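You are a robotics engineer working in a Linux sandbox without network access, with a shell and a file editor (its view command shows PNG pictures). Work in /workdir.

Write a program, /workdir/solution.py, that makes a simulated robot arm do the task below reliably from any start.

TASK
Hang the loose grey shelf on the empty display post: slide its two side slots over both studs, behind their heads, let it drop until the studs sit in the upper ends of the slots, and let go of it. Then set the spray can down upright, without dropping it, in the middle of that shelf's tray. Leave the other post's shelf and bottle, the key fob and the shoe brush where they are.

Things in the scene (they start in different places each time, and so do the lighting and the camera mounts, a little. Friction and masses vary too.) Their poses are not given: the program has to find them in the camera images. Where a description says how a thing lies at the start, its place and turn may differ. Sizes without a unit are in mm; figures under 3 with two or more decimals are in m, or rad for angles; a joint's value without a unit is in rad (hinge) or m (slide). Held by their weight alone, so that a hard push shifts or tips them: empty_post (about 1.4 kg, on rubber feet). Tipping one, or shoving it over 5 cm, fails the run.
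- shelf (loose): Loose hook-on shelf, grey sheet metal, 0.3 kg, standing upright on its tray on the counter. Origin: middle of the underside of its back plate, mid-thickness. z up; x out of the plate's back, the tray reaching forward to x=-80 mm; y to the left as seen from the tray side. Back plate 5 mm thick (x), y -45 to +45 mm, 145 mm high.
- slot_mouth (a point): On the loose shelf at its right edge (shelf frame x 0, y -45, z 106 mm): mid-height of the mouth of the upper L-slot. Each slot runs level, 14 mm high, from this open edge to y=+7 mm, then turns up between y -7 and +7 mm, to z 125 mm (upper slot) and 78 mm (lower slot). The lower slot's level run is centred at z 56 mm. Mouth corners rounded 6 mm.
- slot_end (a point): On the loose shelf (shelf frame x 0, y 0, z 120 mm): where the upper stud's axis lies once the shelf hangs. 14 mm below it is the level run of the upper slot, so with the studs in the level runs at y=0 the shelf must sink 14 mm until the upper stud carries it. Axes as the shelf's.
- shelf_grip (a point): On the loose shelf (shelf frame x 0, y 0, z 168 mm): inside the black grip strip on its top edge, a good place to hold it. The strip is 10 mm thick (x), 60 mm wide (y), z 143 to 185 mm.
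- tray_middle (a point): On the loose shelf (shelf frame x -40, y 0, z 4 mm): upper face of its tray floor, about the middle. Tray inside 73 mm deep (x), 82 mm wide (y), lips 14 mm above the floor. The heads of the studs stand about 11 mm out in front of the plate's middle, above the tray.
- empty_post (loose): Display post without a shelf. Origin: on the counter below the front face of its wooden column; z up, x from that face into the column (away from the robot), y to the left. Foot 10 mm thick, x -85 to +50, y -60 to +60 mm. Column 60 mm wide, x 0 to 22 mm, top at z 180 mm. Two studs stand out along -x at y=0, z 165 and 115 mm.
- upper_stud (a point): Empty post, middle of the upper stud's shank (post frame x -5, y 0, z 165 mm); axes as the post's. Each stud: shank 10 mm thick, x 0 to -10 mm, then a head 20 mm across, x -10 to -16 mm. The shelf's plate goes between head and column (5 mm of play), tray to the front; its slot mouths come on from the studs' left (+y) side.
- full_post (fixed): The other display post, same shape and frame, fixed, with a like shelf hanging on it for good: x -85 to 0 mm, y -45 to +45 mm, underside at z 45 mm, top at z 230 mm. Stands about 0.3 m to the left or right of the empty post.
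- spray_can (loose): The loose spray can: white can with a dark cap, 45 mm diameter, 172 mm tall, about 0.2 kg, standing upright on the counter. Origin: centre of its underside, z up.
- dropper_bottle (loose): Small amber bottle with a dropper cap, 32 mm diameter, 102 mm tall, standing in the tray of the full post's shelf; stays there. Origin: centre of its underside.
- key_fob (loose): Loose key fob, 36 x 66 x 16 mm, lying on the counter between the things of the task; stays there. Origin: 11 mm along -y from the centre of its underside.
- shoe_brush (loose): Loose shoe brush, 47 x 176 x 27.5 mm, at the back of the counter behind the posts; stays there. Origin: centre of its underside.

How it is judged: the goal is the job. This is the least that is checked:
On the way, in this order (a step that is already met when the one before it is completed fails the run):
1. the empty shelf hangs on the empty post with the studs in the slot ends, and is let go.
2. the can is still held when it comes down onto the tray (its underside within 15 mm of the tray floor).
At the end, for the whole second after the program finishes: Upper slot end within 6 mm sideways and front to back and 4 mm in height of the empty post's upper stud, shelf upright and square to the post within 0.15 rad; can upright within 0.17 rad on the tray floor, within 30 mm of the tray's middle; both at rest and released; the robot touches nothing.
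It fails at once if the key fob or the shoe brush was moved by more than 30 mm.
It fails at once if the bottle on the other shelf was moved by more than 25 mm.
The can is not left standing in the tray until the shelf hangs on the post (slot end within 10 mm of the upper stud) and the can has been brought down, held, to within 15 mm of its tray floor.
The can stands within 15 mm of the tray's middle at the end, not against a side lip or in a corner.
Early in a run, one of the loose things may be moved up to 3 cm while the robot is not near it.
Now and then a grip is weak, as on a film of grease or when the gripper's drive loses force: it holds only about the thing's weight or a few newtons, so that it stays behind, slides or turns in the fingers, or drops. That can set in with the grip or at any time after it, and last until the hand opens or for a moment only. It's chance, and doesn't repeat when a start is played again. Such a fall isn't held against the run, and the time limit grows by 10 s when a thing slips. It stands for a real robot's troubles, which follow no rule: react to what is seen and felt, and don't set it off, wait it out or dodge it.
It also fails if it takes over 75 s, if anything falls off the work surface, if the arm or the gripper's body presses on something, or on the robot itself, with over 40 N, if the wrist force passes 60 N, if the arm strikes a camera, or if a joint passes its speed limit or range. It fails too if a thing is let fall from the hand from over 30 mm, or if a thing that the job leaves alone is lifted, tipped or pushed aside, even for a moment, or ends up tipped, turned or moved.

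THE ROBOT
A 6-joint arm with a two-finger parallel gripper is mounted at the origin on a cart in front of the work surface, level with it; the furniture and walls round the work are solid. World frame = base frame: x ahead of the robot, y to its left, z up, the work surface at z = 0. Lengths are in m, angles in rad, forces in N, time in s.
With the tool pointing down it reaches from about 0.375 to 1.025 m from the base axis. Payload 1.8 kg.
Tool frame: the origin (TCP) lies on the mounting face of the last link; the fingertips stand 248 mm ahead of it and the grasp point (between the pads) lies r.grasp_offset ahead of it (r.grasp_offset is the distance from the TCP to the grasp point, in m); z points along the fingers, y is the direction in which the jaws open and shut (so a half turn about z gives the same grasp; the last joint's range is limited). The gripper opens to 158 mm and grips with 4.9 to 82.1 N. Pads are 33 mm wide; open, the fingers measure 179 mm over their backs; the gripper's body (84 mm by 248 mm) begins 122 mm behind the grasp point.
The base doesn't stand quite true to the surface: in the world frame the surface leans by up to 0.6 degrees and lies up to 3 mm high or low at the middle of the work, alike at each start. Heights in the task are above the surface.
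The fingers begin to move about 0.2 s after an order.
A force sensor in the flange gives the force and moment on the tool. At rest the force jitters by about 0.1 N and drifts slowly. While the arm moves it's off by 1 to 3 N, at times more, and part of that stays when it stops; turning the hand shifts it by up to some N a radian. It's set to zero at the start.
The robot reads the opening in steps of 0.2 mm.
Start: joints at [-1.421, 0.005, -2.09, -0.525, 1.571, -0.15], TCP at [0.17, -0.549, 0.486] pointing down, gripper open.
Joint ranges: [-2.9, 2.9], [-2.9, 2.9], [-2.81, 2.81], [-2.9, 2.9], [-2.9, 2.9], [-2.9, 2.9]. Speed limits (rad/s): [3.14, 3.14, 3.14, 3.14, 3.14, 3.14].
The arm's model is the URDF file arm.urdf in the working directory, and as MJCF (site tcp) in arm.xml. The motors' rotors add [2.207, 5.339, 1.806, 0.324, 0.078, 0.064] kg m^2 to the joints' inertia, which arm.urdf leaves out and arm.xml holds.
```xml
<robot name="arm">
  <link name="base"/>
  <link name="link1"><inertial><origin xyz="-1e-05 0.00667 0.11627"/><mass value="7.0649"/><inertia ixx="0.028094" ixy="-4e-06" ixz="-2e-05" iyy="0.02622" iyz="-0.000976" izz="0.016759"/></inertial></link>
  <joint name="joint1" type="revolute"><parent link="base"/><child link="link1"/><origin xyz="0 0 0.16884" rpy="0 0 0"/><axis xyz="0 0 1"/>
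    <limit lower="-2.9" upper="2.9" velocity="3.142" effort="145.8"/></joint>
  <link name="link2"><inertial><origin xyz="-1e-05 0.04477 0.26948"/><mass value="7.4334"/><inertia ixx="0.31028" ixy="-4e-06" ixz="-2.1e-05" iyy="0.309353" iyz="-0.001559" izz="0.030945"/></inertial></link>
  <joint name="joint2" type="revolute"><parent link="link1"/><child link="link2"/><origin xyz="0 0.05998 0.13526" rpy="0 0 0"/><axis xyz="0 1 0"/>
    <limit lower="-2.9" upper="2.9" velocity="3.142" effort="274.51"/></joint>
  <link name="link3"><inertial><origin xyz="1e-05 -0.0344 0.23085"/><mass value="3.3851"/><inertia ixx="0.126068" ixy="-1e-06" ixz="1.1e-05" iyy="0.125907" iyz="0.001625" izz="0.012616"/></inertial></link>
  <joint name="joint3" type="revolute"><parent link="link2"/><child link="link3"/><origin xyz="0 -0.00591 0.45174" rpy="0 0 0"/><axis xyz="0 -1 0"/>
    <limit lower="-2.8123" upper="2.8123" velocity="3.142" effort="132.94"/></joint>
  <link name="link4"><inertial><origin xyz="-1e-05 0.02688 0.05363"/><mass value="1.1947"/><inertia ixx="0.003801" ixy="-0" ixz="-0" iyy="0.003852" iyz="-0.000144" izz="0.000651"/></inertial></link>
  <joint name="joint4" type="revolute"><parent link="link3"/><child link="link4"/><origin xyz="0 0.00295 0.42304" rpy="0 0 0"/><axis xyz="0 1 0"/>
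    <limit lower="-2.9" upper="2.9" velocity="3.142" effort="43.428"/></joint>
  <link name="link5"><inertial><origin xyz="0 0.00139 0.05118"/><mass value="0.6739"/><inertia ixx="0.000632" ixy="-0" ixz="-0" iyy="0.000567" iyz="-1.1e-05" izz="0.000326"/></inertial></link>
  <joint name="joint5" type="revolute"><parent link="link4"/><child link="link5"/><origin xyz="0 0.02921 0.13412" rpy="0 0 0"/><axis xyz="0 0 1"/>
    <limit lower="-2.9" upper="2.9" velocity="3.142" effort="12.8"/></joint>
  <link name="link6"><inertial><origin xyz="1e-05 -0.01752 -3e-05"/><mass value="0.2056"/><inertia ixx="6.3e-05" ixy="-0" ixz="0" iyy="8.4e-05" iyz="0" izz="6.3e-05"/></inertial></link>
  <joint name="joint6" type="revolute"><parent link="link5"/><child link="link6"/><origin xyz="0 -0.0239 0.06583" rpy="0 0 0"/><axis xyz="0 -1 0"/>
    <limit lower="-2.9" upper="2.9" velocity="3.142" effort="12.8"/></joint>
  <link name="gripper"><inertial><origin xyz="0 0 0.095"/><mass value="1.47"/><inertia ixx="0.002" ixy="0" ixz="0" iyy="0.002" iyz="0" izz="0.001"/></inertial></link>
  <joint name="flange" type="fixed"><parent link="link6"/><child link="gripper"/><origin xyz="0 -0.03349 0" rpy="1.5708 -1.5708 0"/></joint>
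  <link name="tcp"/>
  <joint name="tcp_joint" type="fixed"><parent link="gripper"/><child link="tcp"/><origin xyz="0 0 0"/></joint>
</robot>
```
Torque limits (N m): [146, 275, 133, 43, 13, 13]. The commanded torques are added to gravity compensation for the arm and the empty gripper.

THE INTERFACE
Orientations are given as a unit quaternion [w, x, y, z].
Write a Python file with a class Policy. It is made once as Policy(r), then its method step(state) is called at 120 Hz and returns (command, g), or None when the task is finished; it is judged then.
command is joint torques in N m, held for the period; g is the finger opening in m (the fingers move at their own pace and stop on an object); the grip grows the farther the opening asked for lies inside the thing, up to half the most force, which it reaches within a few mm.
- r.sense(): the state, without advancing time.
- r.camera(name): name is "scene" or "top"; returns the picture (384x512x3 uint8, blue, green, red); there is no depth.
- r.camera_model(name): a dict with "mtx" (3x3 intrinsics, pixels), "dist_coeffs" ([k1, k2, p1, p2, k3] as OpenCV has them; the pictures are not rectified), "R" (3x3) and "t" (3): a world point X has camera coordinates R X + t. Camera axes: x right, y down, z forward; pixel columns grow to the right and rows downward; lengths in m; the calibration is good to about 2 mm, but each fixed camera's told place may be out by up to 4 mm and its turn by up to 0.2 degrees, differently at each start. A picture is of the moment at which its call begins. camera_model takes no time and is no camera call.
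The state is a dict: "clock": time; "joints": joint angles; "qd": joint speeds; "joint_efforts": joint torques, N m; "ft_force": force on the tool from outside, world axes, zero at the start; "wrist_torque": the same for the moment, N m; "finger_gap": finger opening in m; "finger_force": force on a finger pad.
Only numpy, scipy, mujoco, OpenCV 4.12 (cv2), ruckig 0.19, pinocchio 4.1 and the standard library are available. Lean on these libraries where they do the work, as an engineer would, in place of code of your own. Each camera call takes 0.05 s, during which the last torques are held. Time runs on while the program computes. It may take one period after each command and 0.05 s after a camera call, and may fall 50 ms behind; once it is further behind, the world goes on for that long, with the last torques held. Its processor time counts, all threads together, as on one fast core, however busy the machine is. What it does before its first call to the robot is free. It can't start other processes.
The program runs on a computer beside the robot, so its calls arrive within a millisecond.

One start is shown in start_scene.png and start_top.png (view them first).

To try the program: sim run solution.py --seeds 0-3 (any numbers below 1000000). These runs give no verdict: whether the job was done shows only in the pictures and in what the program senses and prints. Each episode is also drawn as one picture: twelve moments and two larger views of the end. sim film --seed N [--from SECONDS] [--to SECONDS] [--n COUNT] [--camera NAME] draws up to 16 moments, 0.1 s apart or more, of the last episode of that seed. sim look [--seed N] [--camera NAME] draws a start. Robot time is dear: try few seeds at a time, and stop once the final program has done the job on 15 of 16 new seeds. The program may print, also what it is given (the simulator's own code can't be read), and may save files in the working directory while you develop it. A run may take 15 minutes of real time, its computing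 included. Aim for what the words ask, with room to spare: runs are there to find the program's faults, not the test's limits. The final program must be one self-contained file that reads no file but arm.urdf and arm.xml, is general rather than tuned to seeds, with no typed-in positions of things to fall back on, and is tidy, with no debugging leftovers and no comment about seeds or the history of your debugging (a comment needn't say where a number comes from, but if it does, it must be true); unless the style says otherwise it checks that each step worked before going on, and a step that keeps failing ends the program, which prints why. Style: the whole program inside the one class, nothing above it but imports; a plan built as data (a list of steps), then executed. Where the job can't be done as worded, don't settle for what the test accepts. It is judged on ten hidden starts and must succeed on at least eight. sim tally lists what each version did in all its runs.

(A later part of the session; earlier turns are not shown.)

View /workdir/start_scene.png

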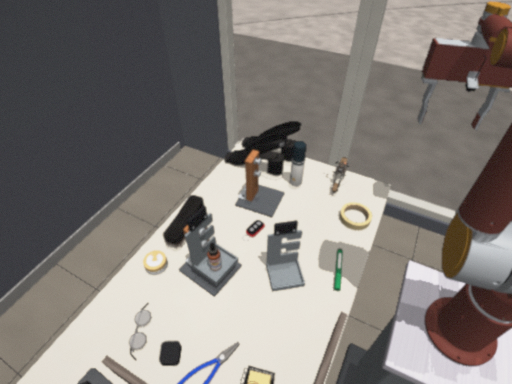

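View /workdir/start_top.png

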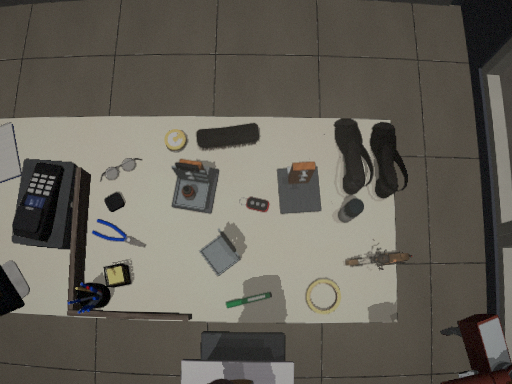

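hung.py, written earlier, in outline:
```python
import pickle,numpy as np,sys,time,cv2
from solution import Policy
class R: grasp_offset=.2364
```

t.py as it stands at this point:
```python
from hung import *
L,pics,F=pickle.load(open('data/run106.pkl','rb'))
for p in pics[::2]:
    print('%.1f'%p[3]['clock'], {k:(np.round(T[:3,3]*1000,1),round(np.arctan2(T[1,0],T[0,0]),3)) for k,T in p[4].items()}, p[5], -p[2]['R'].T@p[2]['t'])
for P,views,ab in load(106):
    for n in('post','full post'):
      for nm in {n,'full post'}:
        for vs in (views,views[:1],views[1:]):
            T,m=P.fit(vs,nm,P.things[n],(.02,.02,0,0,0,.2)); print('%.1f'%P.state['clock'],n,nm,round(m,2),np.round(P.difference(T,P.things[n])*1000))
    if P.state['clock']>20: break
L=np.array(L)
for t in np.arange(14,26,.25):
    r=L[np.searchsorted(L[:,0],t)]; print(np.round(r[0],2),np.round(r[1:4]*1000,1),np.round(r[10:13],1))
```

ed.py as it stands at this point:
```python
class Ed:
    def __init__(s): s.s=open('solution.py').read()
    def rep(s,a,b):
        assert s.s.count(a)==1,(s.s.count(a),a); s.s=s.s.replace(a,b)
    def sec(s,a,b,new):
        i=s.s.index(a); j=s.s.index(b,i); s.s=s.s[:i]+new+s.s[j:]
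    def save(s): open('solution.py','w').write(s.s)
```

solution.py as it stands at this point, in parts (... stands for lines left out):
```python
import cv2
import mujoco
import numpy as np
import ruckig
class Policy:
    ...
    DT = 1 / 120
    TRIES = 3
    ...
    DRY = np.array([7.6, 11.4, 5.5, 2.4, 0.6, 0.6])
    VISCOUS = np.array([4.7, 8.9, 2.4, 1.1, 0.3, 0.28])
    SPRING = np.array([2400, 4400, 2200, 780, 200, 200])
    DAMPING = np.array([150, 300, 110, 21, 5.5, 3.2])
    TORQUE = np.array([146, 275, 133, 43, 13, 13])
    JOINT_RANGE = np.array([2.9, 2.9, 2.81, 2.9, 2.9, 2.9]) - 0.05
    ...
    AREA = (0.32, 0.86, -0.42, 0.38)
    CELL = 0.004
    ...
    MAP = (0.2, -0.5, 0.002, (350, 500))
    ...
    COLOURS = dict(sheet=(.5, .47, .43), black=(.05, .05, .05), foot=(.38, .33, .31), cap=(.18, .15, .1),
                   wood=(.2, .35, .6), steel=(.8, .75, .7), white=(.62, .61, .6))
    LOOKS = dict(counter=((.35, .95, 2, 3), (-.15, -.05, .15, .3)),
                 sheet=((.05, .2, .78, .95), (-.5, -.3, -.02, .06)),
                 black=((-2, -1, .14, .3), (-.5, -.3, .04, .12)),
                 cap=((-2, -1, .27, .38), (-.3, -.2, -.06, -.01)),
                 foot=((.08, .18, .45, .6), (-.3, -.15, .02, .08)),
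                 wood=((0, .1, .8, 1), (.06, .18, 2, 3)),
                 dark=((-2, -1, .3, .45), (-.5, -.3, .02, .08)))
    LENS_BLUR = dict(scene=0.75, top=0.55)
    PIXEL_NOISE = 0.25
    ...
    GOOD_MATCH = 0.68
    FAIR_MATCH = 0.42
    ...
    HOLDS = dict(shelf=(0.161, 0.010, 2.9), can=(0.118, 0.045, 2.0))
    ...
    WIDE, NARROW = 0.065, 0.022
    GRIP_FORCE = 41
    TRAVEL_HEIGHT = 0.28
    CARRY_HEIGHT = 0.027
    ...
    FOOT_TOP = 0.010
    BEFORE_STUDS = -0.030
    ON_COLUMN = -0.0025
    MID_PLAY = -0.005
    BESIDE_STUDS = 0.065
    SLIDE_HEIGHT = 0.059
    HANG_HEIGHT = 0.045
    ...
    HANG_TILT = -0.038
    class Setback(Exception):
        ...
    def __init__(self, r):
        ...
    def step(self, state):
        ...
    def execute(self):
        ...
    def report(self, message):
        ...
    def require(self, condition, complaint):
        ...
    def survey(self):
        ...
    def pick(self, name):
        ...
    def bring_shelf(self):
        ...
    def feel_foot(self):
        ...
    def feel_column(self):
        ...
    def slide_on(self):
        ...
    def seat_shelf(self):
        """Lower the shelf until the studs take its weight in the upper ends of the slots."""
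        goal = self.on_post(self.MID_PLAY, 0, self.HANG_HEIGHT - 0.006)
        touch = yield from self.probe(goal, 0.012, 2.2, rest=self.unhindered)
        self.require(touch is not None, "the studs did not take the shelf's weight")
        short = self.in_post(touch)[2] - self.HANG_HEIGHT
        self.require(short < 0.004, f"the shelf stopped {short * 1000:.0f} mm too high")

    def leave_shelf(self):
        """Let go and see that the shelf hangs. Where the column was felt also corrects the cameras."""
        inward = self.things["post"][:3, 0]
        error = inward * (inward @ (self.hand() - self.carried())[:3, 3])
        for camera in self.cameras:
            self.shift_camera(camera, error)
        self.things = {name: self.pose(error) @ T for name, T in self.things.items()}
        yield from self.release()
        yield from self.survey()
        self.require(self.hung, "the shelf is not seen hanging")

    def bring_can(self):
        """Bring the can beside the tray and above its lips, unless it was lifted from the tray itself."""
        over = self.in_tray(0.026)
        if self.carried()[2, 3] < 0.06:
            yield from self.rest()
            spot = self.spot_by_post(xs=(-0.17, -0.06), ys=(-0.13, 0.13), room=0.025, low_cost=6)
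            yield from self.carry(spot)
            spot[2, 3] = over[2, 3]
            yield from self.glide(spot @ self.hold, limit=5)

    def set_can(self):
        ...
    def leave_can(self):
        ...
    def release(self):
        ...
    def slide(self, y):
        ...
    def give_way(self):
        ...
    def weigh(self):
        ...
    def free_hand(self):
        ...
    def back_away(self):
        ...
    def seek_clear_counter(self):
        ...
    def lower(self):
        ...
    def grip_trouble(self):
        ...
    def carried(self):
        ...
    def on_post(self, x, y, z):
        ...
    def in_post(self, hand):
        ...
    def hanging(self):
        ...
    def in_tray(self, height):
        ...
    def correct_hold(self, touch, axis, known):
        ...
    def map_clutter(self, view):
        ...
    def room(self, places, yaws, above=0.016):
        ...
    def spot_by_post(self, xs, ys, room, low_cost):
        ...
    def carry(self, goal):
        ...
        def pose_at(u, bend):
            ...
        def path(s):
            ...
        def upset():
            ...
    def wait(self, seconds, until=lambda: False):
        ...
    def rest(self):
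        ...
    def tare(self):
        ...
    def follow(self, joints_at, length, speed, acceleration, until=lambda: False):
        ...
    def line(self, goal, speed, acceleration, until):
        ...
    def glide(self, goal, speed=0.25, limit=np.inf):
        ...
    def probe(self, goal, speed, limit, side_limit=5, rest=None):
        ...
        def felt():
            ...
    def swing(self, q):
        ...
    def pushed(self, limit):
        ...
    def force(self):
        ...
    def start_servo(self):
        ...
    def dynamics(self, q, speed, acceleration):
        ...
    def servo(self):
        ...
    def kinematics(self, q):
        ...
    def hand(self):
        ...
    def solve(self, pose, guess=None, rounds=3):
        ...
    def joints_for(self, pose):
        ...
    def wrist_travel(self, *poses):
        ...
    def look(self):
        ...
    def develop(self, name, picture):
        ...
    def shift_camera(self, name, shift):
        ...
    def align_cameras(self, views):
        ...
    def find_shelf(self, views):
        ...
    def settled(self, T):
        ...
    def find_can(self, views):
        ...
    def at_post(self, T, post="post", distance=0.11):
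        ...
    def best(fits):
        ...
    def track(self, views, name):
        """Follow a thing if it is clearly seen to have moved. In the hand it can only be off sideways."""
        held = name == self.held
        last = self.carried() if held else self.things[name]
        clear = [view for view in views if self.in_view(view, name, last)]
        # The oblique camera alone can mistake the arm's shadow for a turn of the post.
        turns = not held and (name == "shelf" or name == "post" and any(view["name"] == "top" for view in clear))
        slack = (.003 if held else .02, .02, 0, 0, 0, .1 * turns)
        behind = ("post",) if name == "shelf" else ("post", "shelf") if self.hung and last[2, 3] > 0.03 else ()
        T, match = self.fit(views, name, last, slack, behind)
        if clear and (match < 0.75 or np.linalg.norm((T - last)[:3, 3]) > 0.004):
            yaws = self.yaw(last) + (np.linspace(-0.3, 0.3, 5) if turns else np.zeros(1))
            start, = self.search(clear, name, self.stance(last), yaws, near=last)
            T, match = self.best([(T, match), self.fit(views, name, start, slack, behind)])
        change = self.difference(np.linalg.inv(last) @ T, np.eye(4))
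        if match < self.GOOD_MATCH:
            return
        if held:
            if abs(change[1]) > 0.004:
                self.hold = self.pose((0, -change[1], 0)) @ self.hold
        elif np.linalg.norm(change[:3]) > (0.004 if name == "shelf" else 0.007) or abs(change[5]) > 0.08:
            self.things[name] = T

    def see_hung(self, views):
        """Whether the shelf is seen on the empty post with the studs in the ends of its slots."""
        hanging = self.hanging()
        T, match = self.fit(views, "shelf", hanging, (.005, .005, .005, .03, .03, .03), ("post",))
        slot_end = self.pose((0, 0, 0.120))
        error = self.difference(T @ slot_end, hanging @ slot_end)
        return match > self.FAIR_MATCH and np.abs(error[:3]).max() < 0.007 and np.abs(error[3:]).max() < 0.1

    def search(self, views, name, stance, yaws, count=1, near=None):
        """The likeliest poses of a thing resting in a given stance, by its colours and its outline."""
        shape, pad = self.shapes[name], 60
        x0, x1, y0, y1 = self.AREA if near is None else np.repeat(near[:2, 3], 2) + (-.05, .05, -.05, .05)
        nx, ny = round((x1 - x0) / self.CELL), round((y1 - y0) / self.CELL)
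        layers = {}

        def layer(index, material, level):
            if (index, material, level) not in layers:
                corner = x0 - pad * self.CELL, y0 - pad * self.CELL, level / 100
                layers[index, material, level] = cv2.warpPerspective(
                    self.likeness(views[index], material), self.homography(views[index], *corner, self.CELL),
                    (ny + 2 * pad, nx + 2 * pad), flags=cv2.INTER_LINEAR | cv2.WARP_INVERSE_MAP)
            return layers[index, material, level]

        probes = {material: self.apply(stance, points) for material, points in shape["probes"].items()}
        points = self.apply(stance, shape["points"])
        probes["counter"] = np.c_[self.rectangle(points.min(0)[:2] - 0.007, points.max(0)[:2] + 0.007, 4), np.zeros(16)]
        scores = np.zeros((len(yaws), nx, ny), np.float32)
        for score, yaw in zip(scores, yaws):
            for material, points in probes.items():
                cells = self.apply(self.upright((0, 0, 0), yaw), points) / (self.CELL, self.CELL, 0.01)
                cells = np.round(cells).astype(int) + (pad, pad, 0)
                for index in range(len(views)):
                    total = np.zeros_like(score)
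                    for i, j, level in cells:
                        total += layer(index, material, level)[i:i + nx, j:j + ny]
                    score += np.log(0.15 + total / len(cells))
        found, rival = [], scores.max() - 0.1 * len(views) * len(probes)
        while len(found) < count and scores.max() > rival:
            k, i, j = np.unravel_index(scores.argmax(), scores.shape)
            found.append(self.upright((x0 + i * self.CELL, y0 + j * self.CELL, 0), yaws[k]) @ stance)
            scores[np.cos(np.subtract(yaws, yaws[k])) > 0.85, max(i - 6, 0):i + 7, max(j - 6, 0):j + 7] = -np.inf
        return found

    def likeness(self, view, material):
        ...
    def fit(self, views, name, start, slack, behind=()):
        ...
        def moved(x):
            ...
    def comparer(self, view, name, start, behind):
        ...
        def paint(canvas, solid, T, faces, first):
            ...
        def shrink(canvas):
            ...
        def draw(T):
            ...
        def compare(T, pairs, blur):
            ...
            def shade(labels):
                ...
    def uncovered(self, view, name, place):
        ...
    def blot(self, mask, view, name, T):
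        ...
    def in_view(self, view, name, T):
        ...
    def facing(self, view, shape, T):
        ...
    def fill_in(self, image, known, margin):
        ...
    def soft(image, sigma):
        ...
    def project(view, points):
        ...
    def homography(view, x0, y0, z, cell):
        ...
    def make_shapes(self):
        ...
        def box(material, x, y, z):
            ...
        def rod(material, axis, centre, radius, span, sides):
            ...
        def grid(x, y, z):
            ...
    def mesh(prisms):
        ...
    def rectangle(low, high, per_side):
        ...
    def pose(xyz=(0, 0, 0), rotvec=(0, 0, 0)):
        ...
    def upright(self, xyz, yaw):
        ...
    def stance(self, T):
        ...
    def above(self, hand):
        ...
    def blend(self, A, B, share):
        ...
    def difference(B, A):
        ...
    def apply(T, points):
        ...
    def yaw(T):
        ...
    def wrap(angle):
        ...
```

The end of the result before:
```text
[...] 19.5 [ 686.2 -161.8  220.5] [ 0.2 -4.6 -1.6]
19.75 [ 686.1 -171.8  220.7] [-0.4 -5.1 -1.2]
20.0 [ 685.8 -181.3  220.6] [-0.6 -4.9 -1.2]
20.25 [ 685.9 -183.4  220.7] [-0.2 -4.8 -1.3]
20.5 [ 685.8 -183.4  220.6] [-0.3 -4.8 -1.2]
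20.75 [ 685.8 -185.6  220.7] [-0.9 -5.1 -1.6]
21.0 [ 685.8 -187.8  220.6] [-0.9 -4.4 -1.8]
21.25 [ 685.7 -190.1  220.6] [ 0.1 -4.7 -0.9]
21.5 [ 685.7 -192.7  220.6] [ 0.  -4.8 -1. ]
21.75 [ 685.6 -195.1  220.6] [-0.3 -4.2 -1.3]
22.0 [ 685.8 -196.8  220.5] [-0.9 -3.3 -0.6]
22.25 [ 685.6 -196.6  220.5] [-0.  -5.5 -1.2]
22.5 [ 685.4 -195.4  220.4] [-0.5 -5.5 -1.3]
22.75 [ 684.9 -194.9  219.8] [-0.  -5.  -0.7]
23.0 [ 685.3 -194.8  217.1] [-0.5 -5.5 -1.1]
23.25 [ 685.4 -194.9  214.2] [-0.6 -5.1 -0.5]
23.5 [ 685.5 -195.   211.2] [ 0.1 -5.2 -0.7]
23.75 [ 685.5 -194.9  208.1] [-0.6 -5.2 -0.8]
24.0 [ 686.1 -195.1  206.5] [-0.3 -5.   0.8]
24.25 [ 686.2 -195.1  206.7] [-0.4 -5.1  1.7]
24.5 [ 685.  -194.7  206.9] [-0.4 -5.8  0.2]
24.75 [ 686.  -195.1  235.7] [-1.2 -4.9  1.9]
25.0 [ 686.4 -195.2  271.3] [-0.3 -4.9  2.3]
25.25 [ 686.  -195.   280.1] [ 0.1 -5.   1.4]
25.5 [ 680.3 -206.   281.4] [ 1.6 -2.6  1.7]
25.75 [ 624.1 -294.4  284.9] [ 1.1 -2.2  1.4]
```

```bash
cd /workdir && cat > t.py <<'E'
from hung import *
for s in sys.argv[1:]:
  L,pics,F=pickle.load(open(f'data/run{s}.pkl','rb'))
  for a,b in zip(pics[2::2],pics[3::2]):
    if a[5]!='shelf': continue
    P=Policy(R());P.state=a[3];P.start_servo()
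    for n,x in(('scene',a),('top',b)):
        c=dict(x[2]);c['maps']=cv2.initUndistortRectifyMap(c['mtx'],c['dist_coeffs'],None,c['mtx'],(512,384),cv2.CV_32FC1);P.cameras[n]=c
    P.things=dict(a[4]);P.held=a[5];P.hold=a[6]
    views=[P.develop('scene',a[1]),P.develop('top',b[1])]
    last=P.things['post']; out=[]
    for v in views:
        inside=P.blot(np.ones((384,512),np.uint8),v,'post',last)==0
        fr=(inside&P.uncovered(v,'post',last)).sum()/inside.sum()
        T,m=P.fit([v],'post',last,(.02,.02,0,0,0,0)); _,m0=P.fit([v],'post',last,(1e-5,0,0,0,0,0))
        out.append('%s vis %.2f m %.2f (stay %.2f) %s'%(v['name'],fr,m,m0,np.round(P.difference(T,last)[:2]*1000)))
    P.track(views,'post')
    print(s,'%.1f'%a[3]['clock'],*out,'->',np.round(P.difference(P.things['post'],last)[[0,1,5]]*1000))
    if s=='106':
        ims=[]
        for v in views:
            c=P.project(v,P.apply(last,[(-.03,0,.07)]))[0].astype(int)
            im=np.clip(v['image']*200,0,255).astype(np.uint8); u=P.uncovered(v,'post',last); im[~u,1]=im[~u,1]//2+100
            ims.append(cv2.resize(im[max(c[1]-60,0):c[1]+60,c[0]-60:c[0]+60],(600,600),interpolation=cv2.INTER_NEAREST))
        cv2.imwrite('h.png',np.hstack(ims))
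E
OPENBLAS_NUM_THREADS=1 python t.py 106 0 1 2 3 4 5 6 7 8 9 10 11
```

View /workdir/h.png

```text
106 6.8 scene vis 0.00 m 0.00 (stay 0.00) [0. 0.] top vis 1.00 m 0.90 (stay 0.89) [0. 1.] -> [0. 0. 0.]
106 9.2 scene vis 0.47 m 0.82 (stay 0.80) [-5.  6.] top vis 0.16 m 0.00 (stay 0.00) [0. 0.] -> [-5.  6.  0.]
0 7.6 scene vis 1.00 m 0.91 (stay 0.91) [-0. -0.] top vis 0.23 m 0.00 (stay 0.00) [0. 0.] -> [0. 0. 0.]
0 9.3 scene vis 0.80 m 0.90 (stay 0.89) [-1. -2.] top vis 0.10 m 0.00 (stay 0.00) [0. 0.] -> [0. 0. 0.]
1 7.4 scene vis 0.00 m 0.00 (stay 0.00) [0. 0.] top vis 1.00 m 0.89 (stay 0.89) [ 0. -0.] -> [0. 0. 0.]
1 10.5 scene vis 0.45 m 0.00 (stay 0.00) [0. 0.] top vis 0.95 m 0.90 (stay 0.90) [ 0. -0.] -> [0. 0. 0.]
2 6.8 scene vis 1.00 m 0.46 (stay 0.11) [6. 8.] top vis 0.33 m 0.00 (stay 0.00) [0. 0.] -> [ 9. 27.  0.]
2 8.8 scene vis 0.86 m 0.91 (stay 0.90) [-1. -1.] top vis 0.02 m 0.00 (stay 0.00) [0. 0.] -> [0. 0. 0.]
3 7.3 scene vis 0.00 m 0.00 (stay 0.00) [0. 0.] top vis 1.00 m 0.93 (stay 0.93) [0. 0.] -> [0. 0. 0.]
3 9.9 scene vis 0.72 m 0.85 (stay 0.84) [-1. -0.] top vis 0.02 m 0.00 (stay 0.00) [0. 0.] -> [0. 0. 0.]
4 17.6 scene vis 1.00 m 0.92 (stay 0.92) [-0.  1.] top vis 0.99 m 0.92 (stay 0.92) [-0. -1.] -> [0. 0. 0.]
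4 21.2 scene vis 0.62 m 0.93 (stay 0.92) [-2. -1.] top vis 0.41 m 0.00 (stay 0.00) [0. 0.] -> [0. 0. 0.]
5 6.6 scene vis 0.15 m 0.00 (stay 0.00) [0. 0.] top vis 1.00 m 0.86 (stay 0.35) [ 16. -13.] -> [ 19. -13.   1.]
5 8.4 scene vis 0.36 m 0.00 (stay 0.00) [0. 0.] top vis 1.00 m 0.92 (stay 0.92) [0. 0.] -> [0. 0. 0.]
6 6.5 scene vis 1.00 m 0.90 (stay 0.90) [0. 0.] top vis 0.70 m 0.90 (stay 0.90) [-1. -0.] -> [0. 0. 0.]
6 9.7 scene vis 0.89 m 0.88 (stay 0.88) [-0. -1.] top vis 0.01 m 0.00 (stay 0.00) [0. 0.] -> [0. 0. 0.]
7 6.8 scene vis 0.63 m 0.92 (stay 0.92) [-0. -0.] top vis 0.93 m 0.92 (stay 0.92) [ 0. -1.] -> [0. 0. 0.]
7 8.7 scene vis 0.47 m 0.89 (stay 0.87) [-4.  2.] top vis 0.15 m 0.00 (stay 0.00) [0. 0.] -> [0. 0. 0.]
8 7.7 scene vis 1.00 m 0.91 (stay 0.91) [-0.  1.] top vis 0.91 m 0.92 (stay 0.92) [-0. -1.] -> [0. 0. 0.]
8 20.8 scene vis 0.00 m 0.00 (stay 0.00) [0. 0.] top vis 0.99 m 0.92 (stay 0.92) [-0. -1.] -> [0. 0. 0.]
8 22.6 scene vis 0.54 m 0.91 (stay 0.89) [-2. -2.] top vis 0.62 m 0.92 (stay 0.92) [-1.  0.] -> [0. 0. 0.]
9 7.6 scene vis 0.00 m 0.00 (stay 0.00) [0. 0.] top vis 1.00 m 0.89 (stay 0.89) [ 0. -1.] -> [0. 0. 0.]
9 10.8 scene vis 0.43 m 0.00 (stay 0.00) [0. 0.] top vis 0.90 m 0.89 (stay 0.89) [ 0. -0.] -> [0. 0. 0.]
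9 31.8 scene vis 0.20 m 0.00 (stay 0.00) [0. 0.] top vis 0.72 m 0.89 (stay 0.88) [-0. -1.] -> [0. 0. 0.]
9 34.1 scene vis 0.84 m 0.86 (stay 0.85) [-2. -1.] top vis 0.00 m 0.00 (stay 0.00) [0. 0.] -> [0. 0. 0.]
10 7.1 scene vis 0.97 m 0.92 (stay 0.92) [0. 0.] top vis 1.00 m 0.94 (stay 0.93) [-0. -0.] -> [0. 0. 0.]
10 9.6 scene vis 0.49 m 0.86 (stay 0.84) [-1. -3.] top vis 0.57 m 0.94 (stay 0.94) [-0.  1.] -> [0. 0. 0.]
11 7.8 scene vis 1.00 m 0.90 (stay 0.90) [-0.  0.] top vis 0.45 m 0.00 (stay 0.00) [0. 0.] -> [0. 0. 0.]
11 10.7 scene vis 0.79 m 0.91 (stay 0.91) [-0.  0.] top vis 0.24 m 0.00 (stay 0.00) [0. 0.] -> [0. 0. 0.]
11 42.8 scene vis 0.68 m 0.85 (stay 0.84) [3. 1.] top vis 0.29 m 0.00 (stay 0.00) [0. 0.] -> [0. 0. 0.]
11 44.2 scene vis 0.36 m 0.00 (stay 0.00) [0. 0.] top vis 0.30 m 0.00 (stay 0.00) [0. 0.] -> [0. 0. 0.]
```

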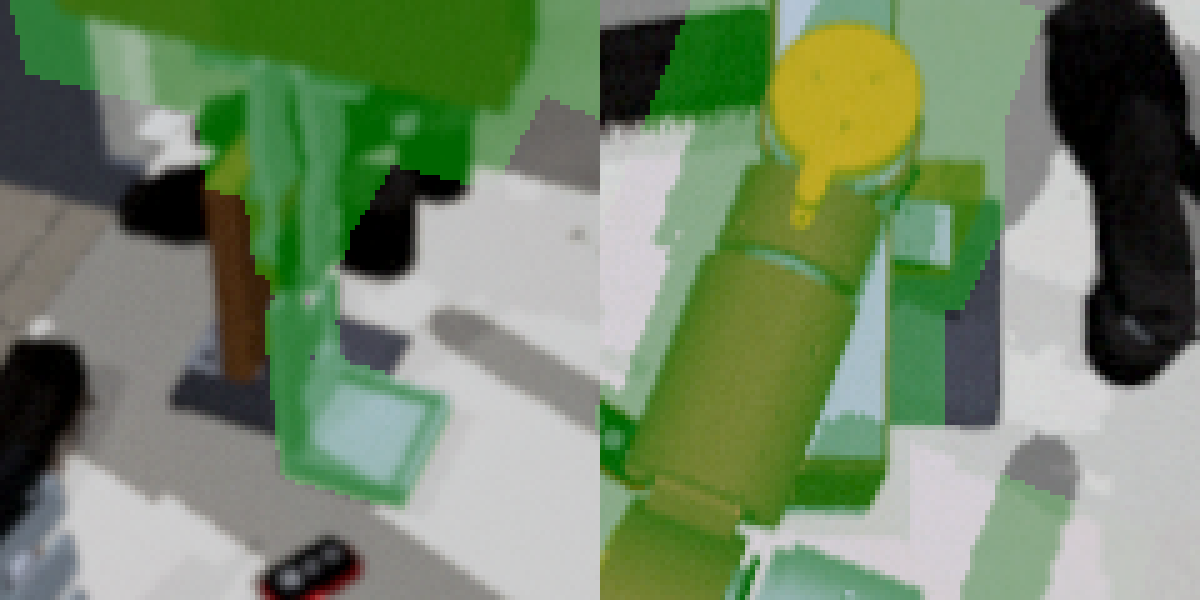

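```bash
cd /workdir && cp solution.py v14.py && cat > e.py <<'E'
from ed import Ed
e=Ed()
e.sec('    def leave_shelf(self):','    def bring_can(self):','''    def leave_shelf(self):
        """Let go and see that the shelf hangs. Where the column was felt also corrects the cameras."""
        inward = self.things["post"][:3, 0]
        felt = (self.things["post"] + self.hand() - self.carried())[:3, 3]
        yield from self.release()
        yield from self.survey()
        self.require(self.hung, "the shelf is not seen hanging")
        error = inward * (inward @ (felt - self.things["post"][:3, 3]))
        for camera in self.cameras:
            self.shift_camera(camera, error)
        self.things = {name: self.pose(error) @ T for name, T in self.things.items()}

''')
e.rep('''        elif np.linalg.norm(change[:3]) > (0.004 if name == "shelf" else 0.007) or abs(change[5]) > 0.08:
            self.things[name] = T
''','''        elif np.linalg.norm(change[:3]) > (0.004 if name == "shelf" else 0.007) or abs(change[5]) > 0.08:
            # The fit of a half hidden thing can wander without matching any better.
            unmoved = np.mean([self.comparer(view, name, last, behind)(last, [], 0)[2] for view in clear] or [0])
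            if match > unmoved + 0.06:
                self.things[name] = T
''')
e.sec('    def see_hung(self, views):','    def search(self','''    def see_hung(self, views):
        """Whether the shelf is seen on the empty post with the studs in the ends of its slots.

        If so, the post's pose is renewed, as it may have given way a little during the hanging.
        """
        before = self.things["post"]
        self.things["post"], _ = self.fit(views, "full post", before, (.02, .02, 0, 0, 0, .1))
        hanging = self.hanging()
        T, match = self.fit(views, "shelf", hanging, (.005, .005, .005, .03, .03, .03), ("post",))
        slot_end = self.pose((0, 0, 0.120))
        error = self.difference(T @ slot_end, hanging @ slot_end)
        hung = match > self.FAIR_MATCH and np.abs(error[:3]).max() < 0.008 and np.abs(error[3:]).max() < 0.1
        if not hung:
            self.things["post"] = before
        return hung

''')
e.save()
E
python e.py
cat > t2.py <<'E'
from hung import *
for s in sys.argv[1:]:
    for P,views,ab in load(s):
        if P.hung: continue
        b=P.things['post']; f=P.fit; rec=[]
        P.fit=lambda *a:(rec.append(f(*a)),rec[-1])[1]
        t=time.process_time(); h=P.see_hung(views); t=time.process_time()-t
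        hg=rec[0][0]@P.pose((P.ON_COLUMN,0,.045),(0,P.HANG_TILT,0)); se=P.pose((0,0,.12))
        print(s,'%.1f'%P.state['clock'],h,'post %.2f'%rec[0][1],np.round(P.difference(rec[0][0],b)[[0,1,5]]*1000,1),'shelf %.2f'%rec[1][1],np.round(P.difference(rec[1][0]@se,hg@se)*1000),'%.2fs'%t)
E
OPENBLAS_NUM_THREADS=1 python t2.py 106 2 3 4 5 6 7 8 9 10 11
cat > t3.py <<'E'
from hung import *
rng=np.random.default_rng(0)
for s in sys.argv[1:]:
  L,pics,F=pickle.load(open(f'data/run{s}.pkl','rb'))
  for a,b in zip(pics[4::2],pics[5::2]):
    if a[3]['joints'][0]<-1.3: continue
    P=Policy(R());P.state=a[3];P.start_servo()
    for n,x in(('scene',a),('top',b)):
        c=dict(x[2]);c['maps']=cv2.initUndistortRectifyMap(c['mtx'],c['dist_coeffs'],None,c['mtx'],(512,384),cv2.CV_32FC1);P.cameras[n]=c
    P.things=dict(a[4]);P.held=a[5];P.hold=a[6];P.hung=a[7]
    views=[P.develop('scene',a[1]),P.develop('top',b[1])]
    for name in (['post','can'] if a[5]=='shelf' else ['can'] if P.hung else ['shelf']):
        old=P.things[name];P.track(views,name);true=P.things[name];out=[]
        for d in(.006,.009,.012):
          for k in range(3):
            an=rng.uniform(0,6.28);P.things[name]=P.pose((d*np.cos(an),d*np.sin(an),0))@true;P.track(views,name)
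            out.append(round(np.linalg.norm((P.things[name]-true)[:3,3])*1000))
        P.things[name]=true
        print(s,'%.1f'%a[3]['clock'],name,'moved',round(np.linalg.norm((old-true)[:3,3])*1000),out)
E
OPENBLAS_NUM_THREADS=1 python t3.py 106 2 3 5 6 7
```

```text
106 0.6 False post 0.77 [-0.3  0.5  1.8] shelf -0.39 [  -4.    5.   -1.   10. -100.  141.] 0.36s
106 27.0 True post 0.83 [ 4.9 -5.7 10.8] shelf 0.71 [ 2. -0.  2.  4. 21. -1.] 0.42s
106 29.4 True post 0.83 [ 4.8 -5.6 11.9] shelf 0.71 [ 2. -0.  3.  7. 20.  1.] 0.44s
106 31.7 True post 0.83 [ 4.8 -5.8 10.5] shelf 0.71 [ 2. -0.  3.  5. 20. -1.] 0.35s
106 34.2 True post 0.83 [ 4.9 -5.7 11.5] shelf 0.71 [ 2. -0.  3.  4. 21. -1.] 0.39s
2 0.7 False post 0.75 [-0.3 -0.4 -0.8] shelf -0.17 [   3.   -7.   -7.  100. -114.  126.] 0.49s
2 26.3 True post 0.84 [ 1.1 -0.9  2.4] shelf 0.82 [ 1. -0.  2. 13. 14. 15.] 0.49s
3 0.6 False post 0.78 [-0.8  0.2  4.1] shelf -0.38 [ -5.   8. -20.  64. -80. 182.] 0.42s
3 26.5 True post 0.86 [0.2 0.1 5.5] shelf 0.82 [ 2. -0. -1. -2. 12.  7.] 0.37s
4 0.6 False post 0.79 [ 0.1 -0.1  7.7] shelf -0.59 [   5.   -6.  -16.   41. -147.  122.] 0.50s
4 11.1 False post 0.79 [ 0.1 -0.1  8.3] shelf -0.66 [   5.   -6.  -21.   37. -138.  121.] 0.52s
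4 39.4 True post 0.86 [ 0.3 -0.7  8.1] shelf 0.78 [ 2. -1. -1.  7. 24.  7.] 0.50s
5 0.5 False post 0.76 [-0.7  0.8  5.8] shelf -0.37 [ -4.  10. -14.  42. -88. 129.] 0.39s
5 25.4 True post 0.86 [ 0.8 -0.1  3.9] shelf 0.80 [ 1. -1. -1. 14. 10.  5.] 0.41s
6 0.5 False post 0.75 [-0.1 -0.3 -0.9] shelf -0.06 [   7.   -1.  -18.   33. -162.  118.] 0.47s
6 26.9 True post 0.82 [-0.4 -0.3  0.6] shelf 0.63 [ 4.  0. -3.  4. 28.  9.] 0.51s
7 0.6 False post 0.77 [-0.8 -0.6  3.1] shelf -0.39 [ -7.   6. -12.  76. -77.  93.] 0.46s
7 26.1 True post 0.83 [ 3.9 -2.9 68.8] shelf 0.75 [ 1. -1. -3.  0. -9. 13.] 0.46s
8 0.6 False post 0.76 [-0.6 -1.   1. ] shelf -0.60 [  8.  -1. -37.  71. -87. 116.] 0.53s
8 14.5 False post 0.76 [-0.6 -1.   0.7] shelf -0.46 [  9.   1. -43.  69. -76. 104.] 0.55s
8 40.0 True post 0.87 [ 0.9 -0.7  2.2] shelf 0.83 [ 2.  0. -3. -5.  9.  8.] 0.49s
9 0.7 False post 0.73 [-0.8 -0.8  8.6] shelf -0.46 [ -2.   3. -14.  52. -84. 177.] 0.46s
9 23.7 False post 0.59 [-1.2 -0.1 29.9] shelf -0.11 [ -1.   3. -19.  75. -79. 173.] 0.41s
9 51.4 True post 0.83 [-1.  -0.6  6.1] shelf 0.58 [ 3.  1. -3. -1. 14. 22.] 0.48s
10 0.6 False post 0.77 [0.4 0.  1.6] shelf -0.74 [  8.  -0. -24.  24. -70. 139.] 0.52s
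10 27.0 True post 0.89 [ 0.8 -0.8  3.4] shelf 0.82 [ 1. -0.  1. -2. 14.  6.] 0.56s
11 0.6 False post 0.76 [-0.6 -0.2  6.1] shelf -0.21 [   8.   -7.  -16.    9. -142.  153.] 0.54s
11 36.2 False post 0.69 [-0.7 -0.3  2.9] shelf -0.15 [   7.   -7.  -15.   39. -129.  153.] 0.53s
11 62.9 True post 0.82 [ 0.5 -0.1  9.7] shelf 0.64 [ 3. -1. -1. 13. 26. 20.] 0.47s
106 3.2 shelf moved 0 [1, 1, 1, 1, 1, 1, 1, 1, 1]
106 4.7 shelf moved 0 [1, 1, 2, 1, 1, 1, 1, 1, 1]
106 6.8 post moved 0 [6, 6, 6, 1, 1, 1, 1, 1, 1]
106 6.8 can moved 25 [6, 6, 6, 0, 0, 0, 0, 0, 0]
106 9.2 post moved 0 [6, 8, 8, 9, 9, 9, 12, 12, 12]
106 9.2 can moved 0 [6, 6, 6, 2, 2, 2, 2, 2, 2]
2 3.3 shelf moved 0 [1, 2, 1, 2, 2, 2, 2, 2, 2]
2 4.7 shelf moved 0 [2, 2, 2, 2, 2, 2, 2, 2, 2]
2 6.8 post moved 29 [6, 6, 6, 0, 0, 0, 0, 0, 0]
2 6.8 can moved 0 [6, 6, 6, 9, 1, 1, 1, 2, 1]
2 8.8 post moved 0 [6, 6, 6, 1, 1, 1, 1, 1, 1]
2 8.8 can moved 0 [6, 6, 6, 1, 1, 1, 1, 1, 1]
2 28.5 can moved 0 [6, 3, 3, 2, 3, 2, 3, 3, 4]
2 30.0 can moved 0 [6, 6, 6, 9, 9, 9, 12, 12, 12]
3 3.2 shelf moved 0 [3, 6, 6, 3, 2, 4, 4, 3, 3]
3 4.6 shelf moved 21 [6, 2, 1, 2, 1, 1, 0, 2, 0]
3 7.3 post moved 0 [6, 6, 6, 0, 0, 0, 0, 0, 0]
3 7.3 can moved 0 [6, 6, 6, 0, 0, 0, 0, 0, 0]
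3 9.9 post moved 0 [6, 6, 6, 2, 9, 2, 2, 3, 3]
3 9.9 can moved 0 [6, 6, 6, 1, 0, 0, 0, 1, 0]
3 28.5 can moved 0 [6, 6, 6, 3, 3, 9, 3, 3, 2]
3 30.0 can moved 0 [6, 6, 6, 9, 9, 9, 12, 12, 12]
5 3.1 shelf moved 0 [0, 0, 0, 0, 0, 0, 1, 1, 0]
5 4.5 shelf moved 0 [1, 1, 1, 1, 1, 1, 1, 1, 1]
5 6.6 post moved 23 [6, 6, 6, 0, 0, 0, 0, 0, 0]
5 6.6 can moved 0 [6, 6, 6, 0, 0, 0, 0, 0, 0]
5 8.4 post moved 0 [6, 6, 6, 0, 0, 0, 0, 0, 0]
5 8.4 can moved 0 [6, 6, 6, 1, 1, 1, 1, 1, 2]
5 27.5 can moved 0 [6, 6, 6, 2, 2, 2, 2, 2, 2]
5 29.0 can moved 0 [6, 6, 6, 9, 9, 9, 12, 12, 12]
6 3.1 shelf moved 0 [0, 0, 1, 0, 0, 0, 0, 0, 0]
6 4.4 shelf moved 0 [1, 1, 1, 1, 1, 1, 1, 1, 1]
6 6.5 post moved 0 [6, 6, 6, 1, 1, 1, 1, 1, 1]
6 6.5 can moved 0 [6, 6, 6, 1, 0, 1, 1, 0, 1]
6 9.7 post moved 0 [6, 6, 6, 1, 1, 1, 2, 1, 2]
6 9.7 can moved 0 [6, 6, 6, 0, 0, 0, 0, 0, 0]
6 29.1 can moved 0 [2, 6, 6, 3, 2, 9, 3, 3, 3]
6 30.6 can moved 0 [6, 6, 6, 9, 9, 9, 12, 12, 12]
7 2.9 shelf moved 0 [3, 3, 3, 3, 4, 3, 3, 3, 3]
7 4.3 shelf moved 0 [4, 5, 4, 4, 9, 4, 5, 5, 5]
7 6.8 post moved 0 [6, 6, 6, 1, 1, 1, 1, 1, 1]
7 6.8 can moved 23 [6, 6, 6, 0, 0, 0, 0, 0, 0]
7 8.7 post moved 0 [6, 6, 6, 9, 6, 6, 2, 12, 12]
7 8.7 can moved 0 [6, 6, 6, 6, 6, 6, 6, 6, 12]
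7 28.2 can moved 0 [1, 6, 6, 1, 1, 2, 1, 2, 1]
7 29.7 can moved 0 [6, 6, 6, 9, 3, 9, 12, 12, 4]
```

```bash
cd /workdir && awk 'length>120' solution.py; grep -n "note\|seed\|debug" solution.py; sim run solution.py --seeds 106 | tee final2.log; sim run solution.py --seeds 200-207 | tee -a final2.log
```

```text
seed 106: ran (41.42 s, 1.6 s of it while the program computed)
  peaks (forces smoothed over 0.04 s; joint_speed as a share of its limit): {'wrist_N': 3.22, 'joint_speed': 0.62}
  printed:
    39.9 s: the shelf hangs on the post, and the can is seen 3 mm from the tray's middle
seed 106 drawn, picture: /workdir/pics/film_42_106.png
1 run
seed 200: ran (43.32 s, 2.02 s of it while the program computed)
  peaks (forces smoothed over 0.04 s; joint_speed as a share of its limit): {'wrist_N': 3.21, 'joint_speed': 0.42}
  printed:
    41.8 s: the shelf hangs on the post, and the can is seen 1 mm from the tray's middle
seed 201: ran (44.33 s, 1.9 s of it while the program computed)
  peaks (forces smoothed over 0.04 s; joint_speed as a share of its limit): {'wrist_N': 3.31, 'joint_speed': 0.39}
  printed:
    42.6 s: the shelf hangs on the post, and the can is seen 2 mm from the tray's middle
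seed 202: ran (43.58 s, 2.11 s of it while the program computed)
  peaks (forces smoothed over 0.04 s; joint_speed as a share of its limit): {'wrist_N': 3.13, 'joint_speed': 0.67}
  printed:
    42.0 s: the shelf hangs on the post, and the can is seen 3 mm from the tray's middle
seed 203: ran (43.01 s, 1.8 s of it while the program computed)
  peaks (forces smoothed over 0.04 s; joint_speed as a share of its limit): {'wrist_N': 3.19, 'joint_speed': 0.4}
  printed:
    41.4 s: the shelf hangs on the post, and the can is seen 3 mm from the tray's middle
seed 204: ran (48.11 s, 3.58 s of it while the program computed)
  peaks (forces smoothed over 0.04 s; joint_speed as a share of its limit): {'wrist_N': 3.4, 'joint_speed': 0.67}
  printed:
    0.6 s: could not survey the counter: the shelf is not seen standing anywhere
    2.4 s: could not survey the counter: the shelf is not seen standing anywhere
    46.5 s: the shelf hangs on the post, and the can is seen 1 mm from the tray's middle
seed 205: ran (44.13 s, 1.93 s of it while the program computed)
  peaks (forces smoothed over 0.04 s; joint_speed as a share of its limit): {'wrist_N': 3.28, 'joint_speed': 0.49}
  printed:
    42.5 s: the shelf hangs on the post, and the can is seen 1 mm from the tray's middle
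seed 206: ran (46.66 s, 2.46 s of it while the program computed)
  peaks (forces smoothed over 0.04 s; joint_speed as a share of its limit): {'wrist_N': 3.15, 'joint_speed': 0.67}
  printed:
    45.0 s: the shelf hangs on the post, and the can is seen 2 mm from the tray's middle
seed 207: ran (45.76 s, 2.08 s of it while the program computed)
  peaks (forces smoothed over 0.04 s; joint_speed as a share of its limit): {'wrist_N': 4.01, 'joint_speed': 0.37}
  printed:
    44.0 s: the shelf hangs on the post, and the can is seen 2 mm from the tray's middle
seed 200 drawn, picture: /workdir/pics/film_50_200.png
seed 201 drawn, picture: /workdir/pics/film_50_201.png
seed 202 drawn, picture: /workdir/pics/film_50_202.png
seed 203 drawn, picture: /workdir/pics/film_50_203.png
seed 204 drawn, picture: /workdir/pics/film_50_204.png
seed 205 drawn, picture: /workdir/pics/film_50_205.png
seed 206 drawn, picture: /workdir/pics/film_50_206.png
seed 207 drawn, picture: /workdir/pics/film_50_207.png
8 run
```

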